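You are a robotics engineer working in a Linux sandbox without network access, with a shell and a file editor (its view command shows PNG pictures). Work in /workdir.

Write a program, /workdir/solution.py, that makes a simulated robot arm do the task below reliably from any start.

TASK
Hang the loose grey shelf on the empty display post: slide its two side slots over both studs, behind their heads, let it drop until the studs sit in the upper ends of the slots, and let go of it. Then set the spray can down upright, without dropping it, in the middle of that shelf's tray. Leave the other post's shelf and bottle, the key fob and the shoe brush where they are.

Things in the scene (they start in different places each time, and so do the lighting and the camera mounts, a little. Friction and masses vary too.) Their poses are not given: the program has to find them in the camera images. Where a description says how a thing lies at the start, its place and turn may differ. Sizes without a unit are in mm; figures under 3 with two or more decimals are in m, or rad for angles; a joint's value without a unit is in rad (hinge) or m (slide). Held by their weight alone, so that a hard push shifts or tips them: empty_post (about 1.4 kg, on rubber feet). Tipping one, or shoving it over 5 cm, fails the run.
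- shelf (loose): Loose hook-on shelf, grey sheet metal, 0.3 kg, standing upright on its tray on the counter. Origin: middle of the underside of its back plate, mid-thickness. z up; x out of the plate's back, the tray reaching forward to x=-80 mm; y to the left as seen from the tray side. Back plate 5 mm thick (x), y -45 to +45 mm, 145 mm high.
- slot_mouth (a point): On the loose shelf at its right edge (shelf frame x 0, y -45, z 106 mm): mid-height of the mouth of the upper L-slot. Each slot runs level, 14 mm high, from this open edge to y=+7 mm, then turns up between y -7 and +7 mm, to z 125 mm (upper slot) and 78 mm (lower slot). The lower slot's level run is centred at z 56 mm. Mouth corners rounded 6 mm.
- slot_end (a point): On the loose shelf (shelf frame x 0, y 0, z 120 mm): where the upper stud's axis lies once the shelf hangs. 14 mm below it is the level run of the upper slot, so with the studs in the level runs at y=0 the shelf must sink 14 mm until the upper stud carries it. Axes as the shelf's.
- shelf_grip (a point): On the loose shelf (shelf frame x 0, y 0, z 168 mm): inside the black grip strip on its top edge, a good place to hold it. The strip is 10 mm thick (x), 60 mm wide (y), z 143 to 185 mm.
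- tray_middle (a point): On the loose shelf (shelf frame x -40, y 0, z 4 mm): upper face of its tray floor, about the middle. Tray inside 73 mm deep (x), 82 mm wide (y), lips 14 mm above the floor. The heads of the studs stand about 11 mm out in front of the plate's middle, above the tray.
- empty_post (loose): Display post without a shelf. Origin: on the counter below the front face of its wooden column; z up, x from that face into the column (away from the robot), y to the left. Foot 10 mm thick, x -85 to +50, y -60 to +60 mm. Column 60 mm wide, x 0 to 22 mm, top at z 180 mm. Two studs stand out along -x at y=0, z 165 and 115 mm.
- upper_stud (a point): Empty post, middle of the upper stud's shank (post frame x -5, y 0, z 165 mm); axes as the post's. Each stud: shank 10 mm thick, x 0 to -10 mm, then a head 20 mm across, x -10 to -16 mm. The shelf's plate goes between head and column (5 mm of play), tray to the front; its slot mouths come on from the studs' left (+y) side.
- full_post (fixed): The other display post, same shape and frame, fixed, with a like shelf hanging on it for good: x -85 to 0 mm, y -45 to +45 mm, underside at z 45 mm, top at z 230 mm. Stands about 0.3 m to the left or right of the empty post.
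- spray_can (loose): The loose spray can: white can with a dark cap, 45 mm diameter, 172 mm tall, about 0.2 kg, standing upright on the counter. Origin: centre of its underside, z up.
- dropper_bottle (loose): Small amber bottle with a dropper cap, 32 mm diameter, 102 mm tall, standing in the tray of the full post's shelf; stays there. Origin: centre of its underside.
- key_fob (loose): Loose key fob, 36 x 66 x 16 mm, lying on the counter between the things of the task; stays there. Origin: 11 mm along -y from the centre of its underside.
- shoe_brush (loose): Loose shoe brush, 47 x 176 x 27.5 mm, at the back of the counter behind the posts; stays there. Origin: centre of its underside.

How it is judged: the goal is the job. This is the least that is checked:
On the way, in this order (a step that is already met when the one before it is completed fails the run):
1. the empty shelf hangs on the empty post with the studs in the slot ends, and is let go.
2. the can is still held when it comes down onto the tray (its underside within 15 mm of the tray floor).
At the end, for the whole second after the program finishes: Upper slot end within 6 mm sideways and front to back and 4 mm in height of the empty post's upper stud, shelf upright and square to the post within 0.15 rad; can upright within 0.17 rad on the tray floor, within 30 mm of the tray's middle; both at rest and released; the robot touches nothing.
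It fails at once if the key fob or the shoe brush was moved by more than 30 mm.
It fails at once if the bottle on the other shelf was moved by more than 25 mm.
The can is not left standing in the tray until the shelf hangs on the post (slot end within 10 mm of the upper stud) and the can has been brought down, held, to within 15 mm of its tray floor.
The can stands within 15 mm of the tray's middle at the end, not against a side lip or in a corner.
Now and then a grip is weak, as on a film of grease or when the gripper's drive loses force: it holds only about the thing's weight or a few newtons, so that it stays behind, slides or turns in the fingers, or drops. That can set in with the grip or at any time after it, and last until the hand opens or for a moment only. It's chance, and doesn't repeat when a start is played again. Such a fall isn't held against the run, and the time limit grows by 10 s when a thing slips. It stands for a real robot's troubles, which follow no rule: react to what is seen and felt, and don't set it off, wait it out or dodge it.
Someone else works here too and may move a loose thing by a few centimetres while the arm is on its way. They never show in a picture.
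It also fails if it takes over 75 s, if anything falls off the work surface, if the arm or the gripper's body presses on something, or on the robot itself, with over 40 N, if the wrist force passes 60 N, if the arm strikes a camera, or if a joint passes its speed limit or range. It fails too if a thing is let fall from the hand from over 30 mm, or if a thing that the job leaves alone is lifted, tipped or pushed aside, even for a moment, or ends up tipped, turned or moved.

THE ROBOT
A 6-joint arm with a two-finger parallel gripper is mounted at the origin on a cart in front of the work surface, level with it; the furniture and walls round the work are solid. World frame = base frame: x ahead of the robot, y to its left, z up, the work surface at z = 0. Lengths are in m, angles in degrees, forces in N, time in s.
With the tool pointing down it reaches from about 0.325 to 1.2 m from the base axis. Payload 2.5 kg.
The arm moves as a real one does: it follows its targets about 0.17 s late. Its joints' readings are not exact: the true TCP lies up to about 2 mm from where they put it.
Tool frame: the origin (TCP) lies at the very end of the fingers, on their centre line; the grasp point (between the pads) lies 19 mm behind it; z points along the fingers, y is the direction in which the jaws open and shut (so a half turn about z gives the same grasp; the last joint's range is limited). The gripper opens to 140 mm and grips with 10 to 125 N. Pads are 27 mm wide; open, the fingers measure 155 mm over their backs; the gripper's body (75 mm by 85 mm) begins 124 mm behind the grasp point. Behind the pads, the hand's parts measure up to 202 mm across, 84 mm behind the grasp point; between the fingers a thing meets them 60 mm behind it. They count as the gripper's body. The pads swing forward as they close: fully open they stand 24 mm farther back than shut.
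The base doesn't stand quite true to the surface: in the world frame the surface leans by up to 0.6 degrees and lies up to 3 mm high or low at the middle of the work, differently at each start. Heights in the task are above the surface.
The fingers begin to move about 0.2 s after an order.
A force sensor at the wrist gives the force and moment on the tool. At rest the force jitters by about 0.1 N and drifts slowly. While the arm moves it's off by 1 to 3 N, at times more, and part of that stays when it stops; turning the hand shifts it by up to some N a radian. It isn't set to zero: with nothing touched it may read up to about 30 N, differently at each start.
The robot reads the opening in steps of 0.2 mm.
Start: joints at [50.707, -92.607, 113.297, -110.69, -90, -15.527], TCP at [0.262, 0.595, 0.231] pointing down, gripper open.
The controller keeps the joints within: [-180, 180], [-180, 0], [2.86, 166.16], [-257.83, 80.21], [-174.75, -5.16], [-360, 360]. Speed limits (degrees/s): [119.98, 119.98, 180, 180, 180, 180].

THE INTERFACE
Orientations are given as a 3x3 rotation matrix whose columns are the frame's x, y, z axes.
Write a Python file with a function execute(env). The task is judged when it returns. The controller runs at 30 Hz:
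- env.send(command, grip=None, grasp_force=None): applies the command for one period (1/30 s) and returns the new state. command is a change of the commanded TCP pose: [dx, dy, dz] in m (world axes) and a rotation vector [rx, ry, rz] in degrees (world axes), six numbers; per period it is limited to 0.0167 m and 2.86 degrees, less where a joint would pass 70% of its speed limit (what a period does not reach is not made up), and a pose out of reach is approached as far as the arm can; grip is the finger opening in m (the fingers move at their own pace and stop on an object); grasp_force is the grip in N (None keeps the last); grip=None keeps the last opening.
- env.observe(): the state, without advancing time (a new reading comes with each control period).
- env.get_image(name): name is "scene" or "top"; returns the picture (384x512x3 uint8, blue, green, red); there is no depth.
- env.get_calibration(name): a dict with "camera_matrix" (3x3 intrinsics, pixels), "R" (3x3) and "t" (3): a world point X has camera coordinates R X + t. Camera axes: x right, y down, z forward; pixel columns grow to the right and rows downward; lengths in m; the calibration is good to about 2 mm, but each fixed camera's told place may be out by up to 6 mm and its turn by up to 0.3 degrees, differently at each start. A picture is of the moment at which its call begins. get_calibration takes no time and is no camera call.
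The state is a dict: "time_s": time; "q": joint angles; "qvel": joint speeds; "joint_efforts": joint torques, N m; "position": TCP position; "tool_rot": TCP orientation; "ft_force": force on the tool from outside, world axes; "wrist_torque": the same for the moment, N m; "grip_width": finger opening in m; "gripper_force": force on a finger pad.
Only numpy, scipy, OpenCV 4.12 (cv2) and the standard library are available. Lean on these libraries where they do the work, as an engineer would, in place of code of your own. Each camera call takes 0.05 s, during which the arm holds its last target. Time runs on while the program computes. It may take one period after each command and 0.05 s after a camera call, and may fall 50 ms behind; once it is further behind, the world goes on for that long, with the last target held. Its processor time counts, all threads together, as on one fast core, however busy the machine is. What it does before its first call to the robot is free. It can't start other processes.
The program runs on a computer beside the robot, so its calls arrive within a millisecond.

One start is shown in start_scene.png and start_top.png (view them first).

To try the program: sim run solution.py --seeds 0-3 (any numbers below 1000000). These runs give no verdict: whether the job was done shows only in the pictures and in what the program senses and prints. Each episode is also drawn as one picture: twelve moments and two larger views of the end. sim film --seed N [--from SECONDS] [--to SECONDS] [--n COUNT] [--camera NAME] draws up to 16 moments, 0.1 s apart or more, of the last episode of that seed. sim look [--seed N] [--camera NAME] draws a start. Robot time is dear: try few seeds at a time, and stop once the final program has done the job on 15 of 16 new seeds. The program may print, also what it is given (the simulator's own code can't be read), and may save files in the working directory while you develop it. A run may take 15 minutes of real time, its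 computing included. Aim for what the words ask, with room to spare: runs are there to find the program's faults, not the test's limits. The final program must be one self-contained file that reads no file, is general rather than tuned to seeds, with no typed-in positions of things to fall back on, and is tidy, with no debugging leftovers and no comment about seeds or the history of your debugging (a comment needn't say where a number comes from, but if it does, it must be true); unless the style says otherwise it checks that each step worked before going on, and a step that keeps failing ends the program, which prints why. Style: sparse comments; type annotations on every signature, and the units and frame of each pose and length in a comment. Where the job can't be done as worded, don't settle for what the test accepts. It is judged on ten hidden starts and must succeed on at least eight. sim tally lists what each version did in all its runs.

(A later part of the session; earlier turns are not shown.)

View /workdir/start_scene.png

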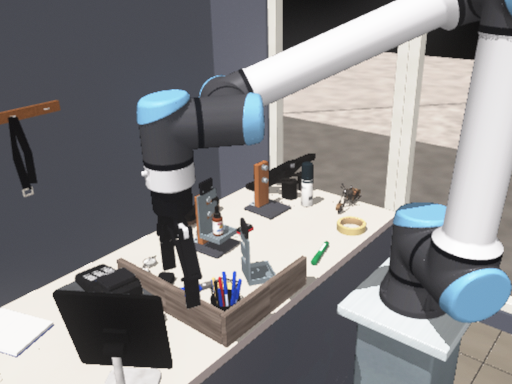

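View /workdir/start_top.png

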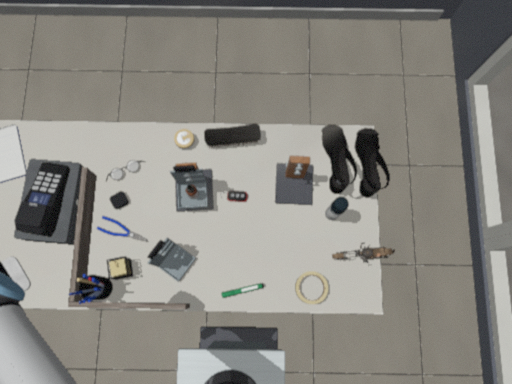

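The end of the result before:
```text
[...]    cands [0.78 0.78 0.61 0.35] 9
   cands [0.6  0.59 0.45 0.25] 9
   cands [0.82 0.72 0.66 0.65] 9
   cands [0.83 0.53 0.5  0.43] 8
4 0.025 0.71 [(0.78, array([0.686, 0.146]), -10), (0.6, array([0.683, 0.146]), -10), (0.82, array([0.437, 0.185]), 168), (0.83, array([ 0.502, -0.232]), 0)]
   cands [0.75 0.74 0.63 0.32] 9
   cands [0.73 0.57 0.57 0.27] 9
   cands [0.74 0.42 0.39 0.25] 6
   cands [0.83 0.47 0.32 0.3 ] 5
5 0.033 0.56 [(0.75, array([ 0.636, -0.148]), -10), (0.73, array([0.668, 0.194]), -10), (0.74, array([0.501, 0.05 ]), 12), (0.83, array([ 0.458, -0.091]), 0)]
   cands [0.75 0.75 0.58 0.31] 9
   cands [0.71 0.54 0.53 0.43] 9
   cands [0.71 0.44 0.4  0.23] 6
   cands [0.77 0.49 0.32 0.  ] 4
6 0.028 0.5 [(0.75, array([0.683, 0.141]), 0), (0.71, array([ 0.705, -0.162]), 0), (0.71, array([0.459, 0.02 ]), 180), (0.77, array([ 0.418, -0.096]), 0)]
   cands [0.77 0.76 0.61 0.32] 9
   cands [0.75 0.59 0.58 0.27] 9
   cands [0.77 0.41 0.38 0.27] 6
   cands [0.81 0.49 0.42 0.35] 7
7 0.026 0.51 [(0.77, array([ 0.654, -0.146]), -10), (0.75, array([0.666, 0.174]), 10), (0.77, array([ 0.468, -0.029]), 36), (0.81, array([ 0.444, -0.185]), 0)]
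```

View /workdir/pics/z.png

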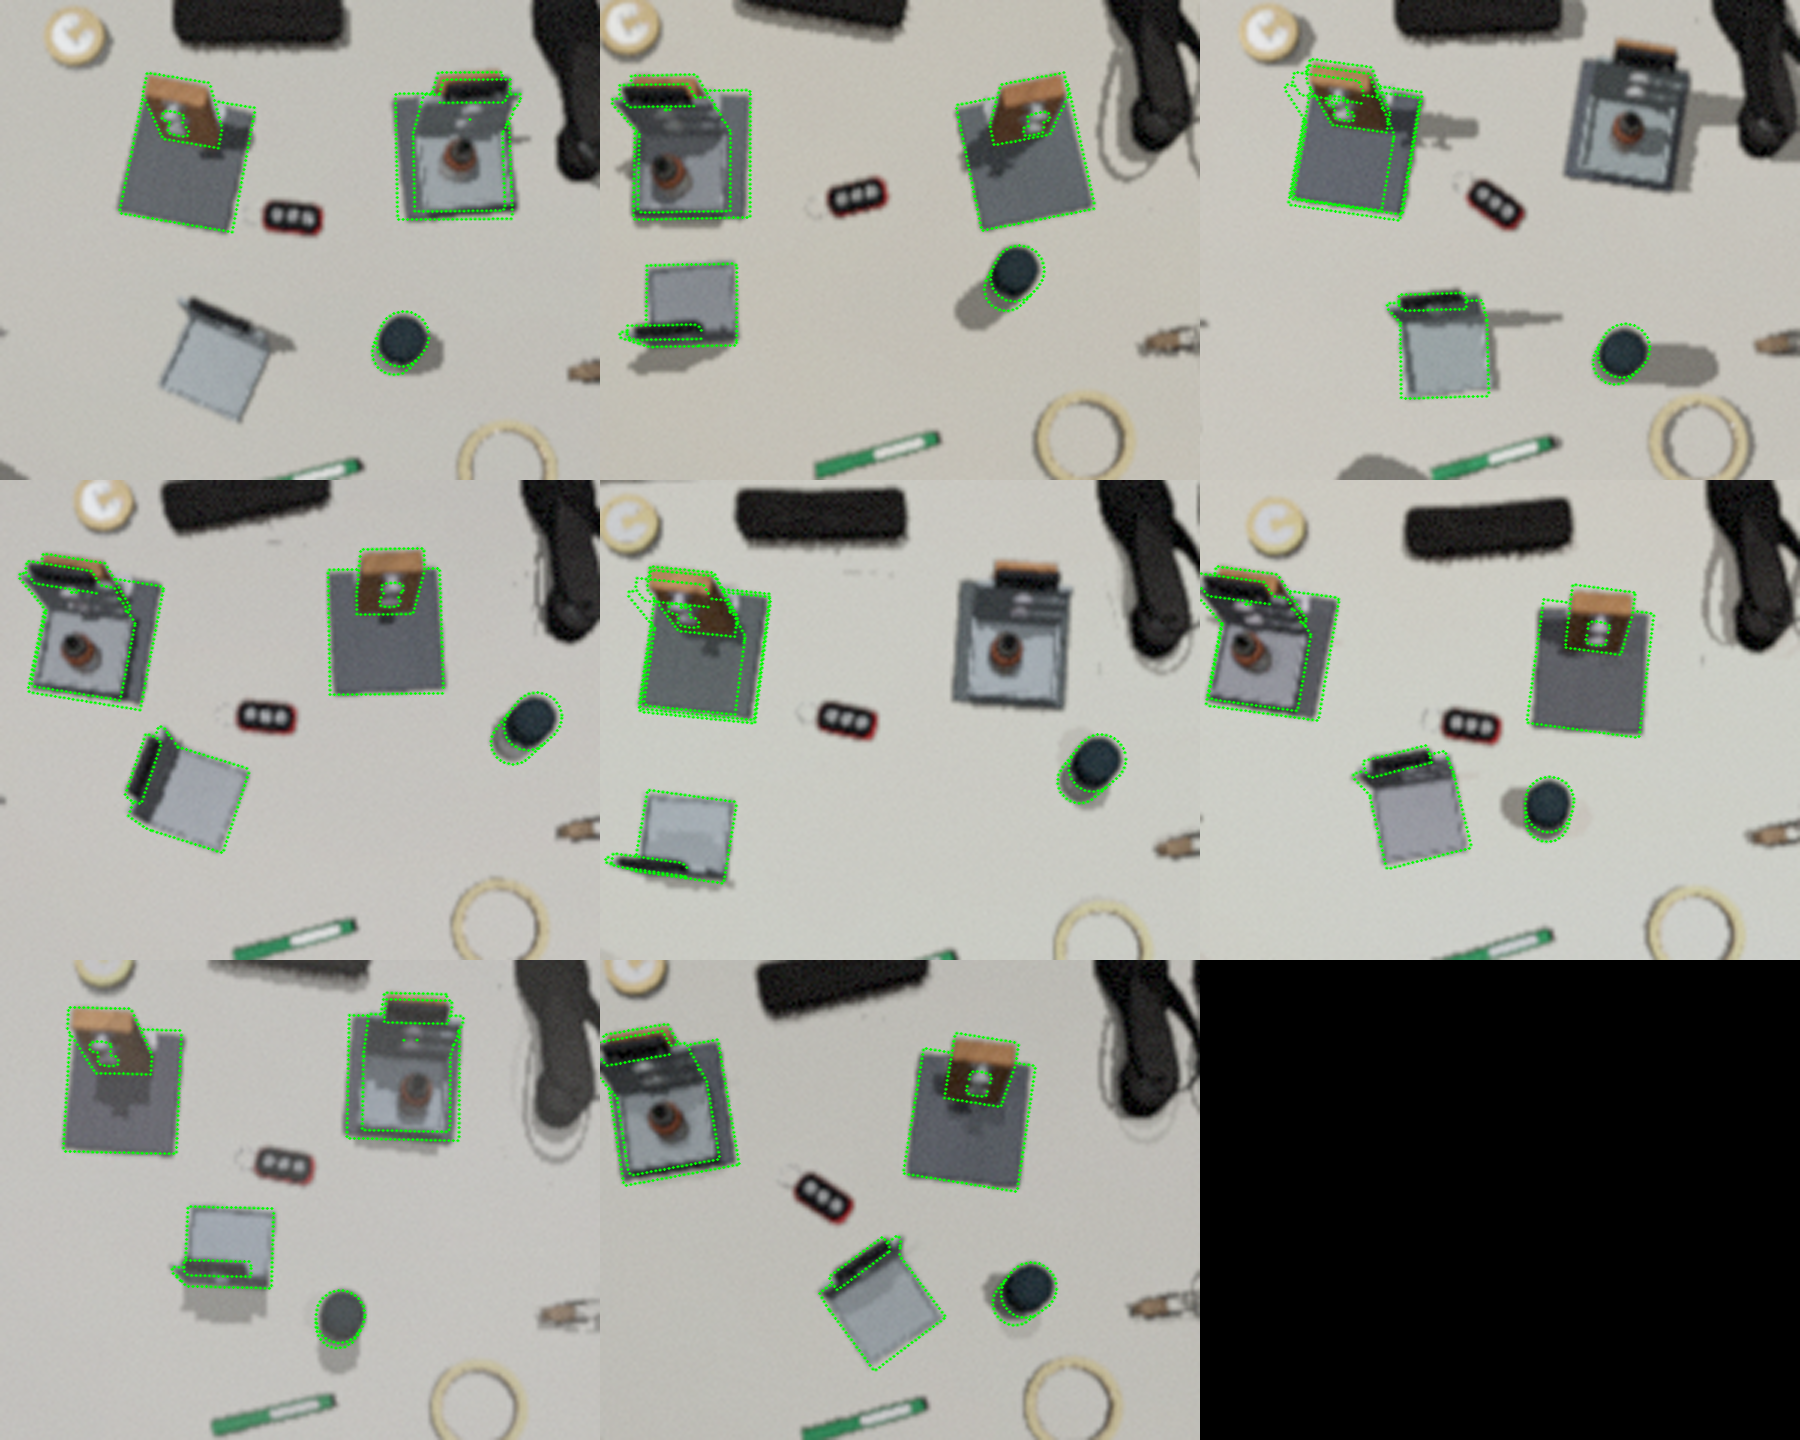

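```bash
cd /workdir; python3 - <<'E'
s=open('vis.py').read()
s=s[:s.index('def blobs')]
s+='''def search(picture: Picture, camera: Camera, model: Model, material: int, size: float, mark: Sequence[float],
           turns: Sequence[Array], reach: int, taken: Sequence[Array] = ()) -> tuple[float, Array]:
    """Find a thing by trying its mark (a point in its own frame) on the densest blobs of a material.

    The turns are its possible poses but for a level shift; blobs close to a taken world point are skipped.
    """
    density = cv2.GaussianBlur(picture.maps()[material], (0, 0), size)
    rows, columns = np.nonzero((density == cv2.dilate(density, np.ones((15, 15)))) & (density > 0.2))
    pixels = np.c_[columns, rows][np.argsort(-density[rows, columns], kind="stable")]
    height = apply(turns[0], mark)[2]
    eye, rays = camera.rays(pixels)
    spots = eye + rays * (height - eye[2]) / rays[:, 2:]
    spots = spots[((spots[:, :2] > WORK_AREA[0]) & (spots[:, :2] < WORK_AREA[1])).all(1)]
    tried, found = list(taken), [(0.0, np.eye(4))]
    for spot in spots:
        near = [np.linalg.norm((spot - other)[:2]) < (0.07 if k < len(taken) else 0.015)
                for k, other in enumerate(tried)]
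        if not any(near) and len(found) <= 8:
            tried.append(spot)
            guesses = [pose((spot - apply(turn, mark)) * (1, 1, 0)) @ turn for turn in turns]
            found.append(best_match(picture, camera, model, guesses, reach))
    return max(found, key=lambda item: item[0])


def yaws(start: float, stop: float, step: float) -> list[Array]:
    """Upright poses; angles in degrees."""
    return [flat_pose(0, 0, yaw) for yaw in np.radians(np.arange(start, stop, step))]


# ---------------------------------------------------------------- joint estimate of cameras and things

@dataclass
class Sighting:
    """Outline points of one thing (its own frame) and the image edges found for them (pixels)."""
    picture: Picture
    model: Model
    where: PoseFn
    keys: tuple[str, ...]
    points: Array | None = None
    normals: Array | None = None
    targets: Array | None = None
    support: float = 0.0


class World:
    """Least-squares estimate of the camera errors, the counter's lean and the poses of things."""

    EDGE_SIGMA = 1.2  # pixels; wide, because neighbouring edge points err together

    def __init__(self, cameras: dict[str, Camera]) -> None:
        self.told = cameras
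        self.values: Params = {}
        self.priors: dict[str, tuple[Array, Array]] = {}
        self.sightings: list[Sighting] = []
        self.links: list[tuple[tuple[str, ...], Callable[[Params], Array]]] = []
        for name in cameras:
            self.add(name, np.zeros(6), [0.0035] * 3 + [0.003] * 3)
        self.add("counter", np.zeros(3), (0.002, 0.005, 0.005))

    def add(self, name: str, value: Sequence[float], sigma: Sequence[float]) -> str:
        key = name if name not in self.values else f"{name}{len(self.values)}"
        self.values[key] = np.array(value, float)
        self.priors[key] = (np.array(value, float), np.array(sigma, float))
        return key

    def camera(self, name: str, values: Params | None = None) -> Camera:
        error = (values or self.values)[name]
        return Camera(self.told[name].matrix, pose(error[:3], error[3:]) @ self.told[name].frame)

    def counter(self, values: Params | None = None) -> Array:
        """Pose of the counter top; it leans about the middle of the work area."""
        height, roll, pitch = (values or self.values)["counter"]
        middle = np.r_[WORK_AREA.mean(0), 0]
        return pose(middle + (0, 0, height), (roll, pitch, 0)) @ pose(-middle)

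    def standing(self, key: str, values: Params | None = None) -> Array:
        return self.counter(values) @ flat_pose(*(values or self.values)[key])

    def add_standing(self, name: str, guess: Array) -> str:
        return self.add(name, (guess[0, 3], guess[1, 3], yaw_of(guess)), (0.05, 0.05, 0.5))

    def sight_standing(self, picture: Picture, model: Model, key: str) -> Sighting:
        return Sighting(picture, model, lambda values: self.standing(key, values), (key, "counter"))

    def measure(self, sighting: Sighting, reach: float, shift: Sequence[float] = (0, 0)) -> None:
        camera = self.camera(sighting.picture.name).facing(sighting.where(self.values))
        points, normals = outline(camera, sighting.model, 1.5)
        pixels = camera.project(points) + shift
        offsets, found = sighting.picture.edges(pixels, normals, reach)
        sighting.points, sighting.normals = points[found], normals[found]
        sighting.targets = ((pixels * normals).sum(1) + offsets)[found]
        sighting.support = float(np.mean(found & (abs(offsets) < 0.7)))

    def misfit(self, sighting: Sighting, values: Params) -> Array:
        camera = self.camera(sighting.picture.name, values).facing(sighting.where(values))
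        error = (camera.project(sighting.points) * sighting.normals).sum(1) - sighting.targets
        return error / (1 + (error / 0.6) ** 2) ** 0.35 / self.EDGE_SIGMA

    def solve(self, keys: Sequence[str] | None = None) -> None:
        """Adjust the given parameters, or all of them."""
        keys = list(keys or self.values)
        splits = np.cumsum([len(self.values[key]) for key in keys])[:-1]
        mean, sigma = (np.concatenate([self.priors[key][k] for key in keys]) for k in (0, 1))
        terms = self.links + [((s.picture.name, *s.keys), partial(self.misfit, s)) for s in self.sightings]
        terms = [(used, term) for used, term in terms if set(used) & set(keys)]
        columns = dict(zip(keys, np.split(np.arange(len(mean)), splits)))

        def unpack(scaled: Array) -> Params:
            return {**self.values, **dict(zip(keys, np.split(mean + scaled * sigma, splits)))}

        def residuals(scaled: Array) -> Array:
            values = unpack(scaled)
            return np.concatenate([scaled] + [term(values) for _, term in terms])

        def jacobian(scaled: Array) -> Array:
            nudged = [unpack(scaled + step) for step in 1e-5 * np.eye(len(scaled))]
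            blocks = [np.eye(len(scaled))]
            for used, term in terms:
                base = term(unpack(scaled))
                blocks.append(np.zeros((len(base), len(scaled))))
                for column in np.concatenate([columns[key] for key in used if key in columns]):
                    blocks[-1][:, column] = (term(nudged[column]) - base) / 1e-5
            return np.vstack(blocks)

        start = (np.concatenate([self.values[key] for key in keys]) - mean) / sigma
        self.values = unpack(least_squares(residuals, start, jacobian, method="lm", max_nfev=5).x)

    def shift_of(self, sighting: Sighting, reach: int) -> tuple[float, Array]:
        """Best match score near the expected image, and its shift (columns, rows) in pixels."""
        camera = self.camera(sighting.picture.name).facing(sighting.where(self.values))
        scores = match(sighting.picture, camera, sighting.model, reach)
        return float(scores.max()), np.array(np.unravel_index(scores.argmax(), scores.shape))[::-1] - reach

    def absorb(self, sightings: Sequence[Sighting], shifts: Sequence[Array] | None = None,
               keys: Sequence[str] | None = None) -> None:
        self.sightings += sightings
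        for sighting, shift in zip(sightings, shifts or np.zeros((len(sightings), 2))):
            self.measure(sighting, 2.5, shift)
        for reach in (2.0, 1.25):
            self.solve(keys)
            for sighting in sightings:
                self.measure(sighting, reach)
        self.solve(keys)
'''
s=s.replace("from typing","from functools import partial\nfrom typing")
s=s.replace("\n\nclass Failure","\nWORK_AREA = np.array([(0.3, -0.42), (0.85, 0.42)])  # corners (x, y) of the counter that is searched, world frame\n\n\nclass Failure",1)
open('vis.py','w').write(s)
E
cat > t2.py <<'E'
from t1 import *
np.set_printoptions(precision=4,suppress=True,linewidth=200)
out=[];out2=[]
for i in range(8):
    d=pickle.load(open(f'data/{i}.pkl','rb')); W=World({n:cam(d[n+'_cal']) for n in('top','scene')})
    t=time.process_time(); c=W.camera('top')
    P=Picture('top',d['top'],c); S=Picture('scene',d['scene'],W.camera('scene'))
    post=search(P,c,POST,WOOD,3,(0.005,0,.15),yaws(-30,31,7.5),10)
    tk=[apply(post[1],(-.02,0,0))]
    full=search(P,c,FULL_POST,METAL,8,(-0.04,0,.05),yaws(-30,31,7.5),14,tk)
    tk.append(apply(full[1],(-.02,0,0)))
    sh=search(P,c,SHELF,METAL,6,(-0.04,0,.01),yaws(0,360,10),9,tk)
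    can=search(P,c,CAN,CAP,3,(0,0,.16),yaws(0,1,1),5,tk)
    items=[(POST,post),(FULL_POST,full),(SHELF,sh),(CAN,can)]
    ks=[W.add_standing('o',q[1]) for m,q in items]
    t1=time.process_time()
    W.absorb([W.sight_standing(P,m,k) for (m,q),k in zip(items,ks)],keys=ks)
    v0=np.array([W.values[k] for k in ks])
    ss=[W.sight_standing(S,m,k) for (m,q),k in zip(items,ks)]
    sc=[W.shift_of(s,9) for s in ss]
    good=[(s,q[1]) for s,q in zip(ss,sc) if q[0]>.5]
    W.absorb([g[0] for g in good],[g[1] for g in good])
    print(i,round(t1-t,2),round(time.process_time()-t1,2),[round(q[0],2) for m,q in items],[(round(a,2),b) for a,b in sc])
    print('   ',[(round(s.support,2),round(np.median(W.misfit(s,W.values))*1.2,2)) for s in W.sightings],W.values['top'],W.values['scene'],W.values['counter'])
    print('   ',(np.array([W.values[k] for k in ks])-v0).ravel())
    it=[(m,W.standing(k)) for (m,q),k in zip(items,ks)]
    out.append(draw(d['top'],W.camera('top'),it,(160,350,140,285),5));out2.append(draw(d['scene'],W.camera('scene'),it,(160,350,125,270),5))
for h in (0,1): cv2.imwrite(f'pics/z{h}.png',np.vstack([np.hstack([out[i],out2[i]]) for i in ((0,1,2),(4,5,6))[h]]))
E
OMP_NUM_THREADS=1 python3 t2.py
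```

View /workdir/pics/z0.png

```text
0 0.88 0.36 [0.77, 0.72, 0.78, 0.8] [(0.77, array([3, 1])), (0.67, array([3, 2])), (0.81, array([3, 1])), (0.68, array([3, 0]))]
    [(0.89, np.float64(0.11)), (0.75, np.float64(0.23)), (0.89, np.float64(-0.06)), (0.44, np.float64(-0.03)), (0.82, np.float64(0.25)), (0.69, np.float64(0.18)), (0.77, np.float64(0.24)), (0.8, np.float64(0.21))] [-0.0032  0.0009  0.0029  0.0007 -0.0026 -0.0005] [ 0.002   0.0007  0.0034 -0.0029  0.0027  0.0006] [-0.0017  0.0041 -0.0018]
    [ 0.0003 -0.0064  0.0033  0.0003 -0.0071  0.0043  0.0001 -0.0058  0.0055 -0.0006 -0.0067  0.0412]
1 0.79 0.34 [0.76, 0.74, 0.8, 0.81] [(0.7, array([-1,  0])), (0.44, array([0, 0])), (0.77, array([-1,  0])), (0.67, array([-1,  5]))]
    [(0.81, np.float64(0.16)), (0.71, np.float64(0.28)), (0.77, np.float64(0.28)), (0.35, np.float64(0.1)), (0.68, np.float64(0.26)), (0.7, np.float64(0.34)), (0.62, np.float64(0.15))] [-0.0013  0.0026  0.0042 -0.0016 -0.0012  0.    ] [-0.0006  0.0002  0.0027 -0.0009 -0.0006 -0.0006] [-0.0019  0.0008 -0.0004]
    [ 0.0052 -0.0038  0.0067  0.0052 -0.0023  0.0017  0.0047 -0.0036  0.0287  0.0049 -0.0034 -0.0107]
2 0.84 0.32 [0.79, 0.7, 0.75, 0.83] [(0.79, array([0, 3])), (0.69, array([1, 3])), (0.79, array([0, 4])), (0.74, array([0, 5]))]
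    [(0.86, np.float64(0.09)), (0.73, np.float64(0.17)), (0.69, np.float64(0.36)), (0.47, np.float64(-0.04)), (0.82, np.float64(0.26)), (0.72, np.float64(-0.01)), (0.77, np.float64(0.23)), (0.74, np.float64(0.23))] [-0.001   0.0012  0.0027  0.0004 -0.0008 -0.0007] [ 0.0002  0.0028  0.0026 -0.0044  0.0003  0.0013] [-0.0021  0.0041 -0.0053]
    [ 0.0012 -0.0016  0.0029  0.0015 -0.0024 -0.0009  0.0008 -0.0005  0.0206  0.0012 -0.0018  0.0048]
3 1.09 0.32 [0.79, 0.75, 0.81, 0.85] [(0.7, array([-2,  0])), (0.48, array([-2, -1])), (0.78, array([-2,  1])), (0.73, array([-2,  1]))]
    [(0.84, np.float64(0.23)), (0.6, np.float64(0.24)), (0.83, np.float64(0.19)), (0.56, np.float64(-0.03)), (0.71, np.float64(0.34)), (0.74, np.float64(0.27)), (0.74, np.float64(0.12))] [ 0.0002  0.0029  0.0051 -0.0005  0.0007 -0.0011] [-0.0016 -0.0002  0.0012  0.0003 -0.0014  0.001 ] [-0.0019 -0.0002 -0.0076]
    [ 0.0042  0.0006  0.0007  0.0063  0.0018 -0.0062  0.0041  0.0022 -0.0063  0.0032  0.0003 -0.0749]
4 0.59 0.32 [0.77, 0.78, 0.84, 0.83] [(0.39, array([-2, -1])), (0.64, array([-2, -2])), (0.78, array([-2, -1])), (0.63, array([-2, -1]))]
    [(0.81, np.float64(0.21)), (0.72, np.float64(0.18)), (0.91, np.float64(0.12)), (0.23, np.float64(0.09)), (0.69, np.float64(0.12)), (0.68, np.float64(0.28)), (0.67, np.float64(0.25))] [-0.0012  0.0033  0.0048 -0.0016 -0.0007  0.0011] [-0.0008 -0.0011  0.0024  0.0016 -0.0016 -0.0018] [-0.0018 -0.003  -0.0015]
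    [ 0.0058 -0.0016  0.0011  0.0062 -0.0032  0.0005  0.0045 -0.0029  0.0324  0.0053 -0.0035 -0.0212]
5 0.61 0.31 [0.79, 0.71, 0.76, 0.83] [(0.63, array([-3, -1])), (0.35, array([-3, -1])), (0.65, array([-1, -1])), (0.67, array([-2,  0]))]
    [(0.8, np.float64(0.22)), (0.58, np.float64(0.32)), (0.76, np.float64(0.22)), (0.31, np.float64(0.09)), (0.62, np.float64(0.22)), (0.73, np.float64(0.23)), (0.68, np.float64(0.32))] [-0.0013  0.0037  0.0049 -0.001  -0.0011  0.0012] [-0.0011 -0.0012  0.0025  0.0002 -0.0028 -0.0001] [-0.0018  0.0044 -0.0055]
    [ 0.0056 -0.003   0.0092  0.0058 -0.0014  0.0133  0.0045 -0.0023  0.0168  0.0049 -0.0029  0.0078]
6 0.71 0.33 [0.75, 0.71, 0.71, 0.77] [(0.48, array([-3, -2])), (0.69, array([-2, -1])), (0.83, array([-3, -2])), (0.7, array([-3,  0]))]
    [(0.85, np.float64(0.15)), (0.71, np.float64(0.11)), (0.88, np.float64(0.2)), (0.77, np.float64(-0.11)), (0.72, np.float64(0.14)), (0.71, np.float64(0.27)), (0.83, np.float64(0.25))] [-0.0011  0.0034  0.0024 -0.0023 -0.0006 -0.0012] [-0.0017 -0.0015  0.0023  0.0011 -0.001  -0.0002] [-0.0008 -0.0005  0.0003]
    [ 0.0074 -0.0012 -0.0004  0.0066 -0.0023 -0.0017  0.0068 -0.0019  0.0153  0.0071 -0.0019  0.1364]
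7 0.59 0.36 [0.79, 0.76, 0.8, 0.81] [(0.71, array([2, 1])), (0.46, array([1, 1])), (0.71, array([2, 2])), (0.66, array([2, 4]))]
    [(0.82, np.float64(0.22)), (0.61, np.float64(0.21)), (0.78, np.float64(0.0)), (0.35, np.float64(0.15)), (0.71, np.float64(0.24)), (0.75, np.float64(0.16)), (0.75, np.float64(0.28))] [-0.0015  0.0012  0.0034  0.0013 -0.002  -0.0006] [ 0.0006  0.0011  0.002  -0.0022  0.0012  0.0008] [-0.0018  0.0049 -0.0062]
    [-0.0005 -0.0044  0.0042  0.0014 -0.0034 -0.0059 -0.0007 -0.0036  0.0084  0.0001 -0.0042  0.0314]
```

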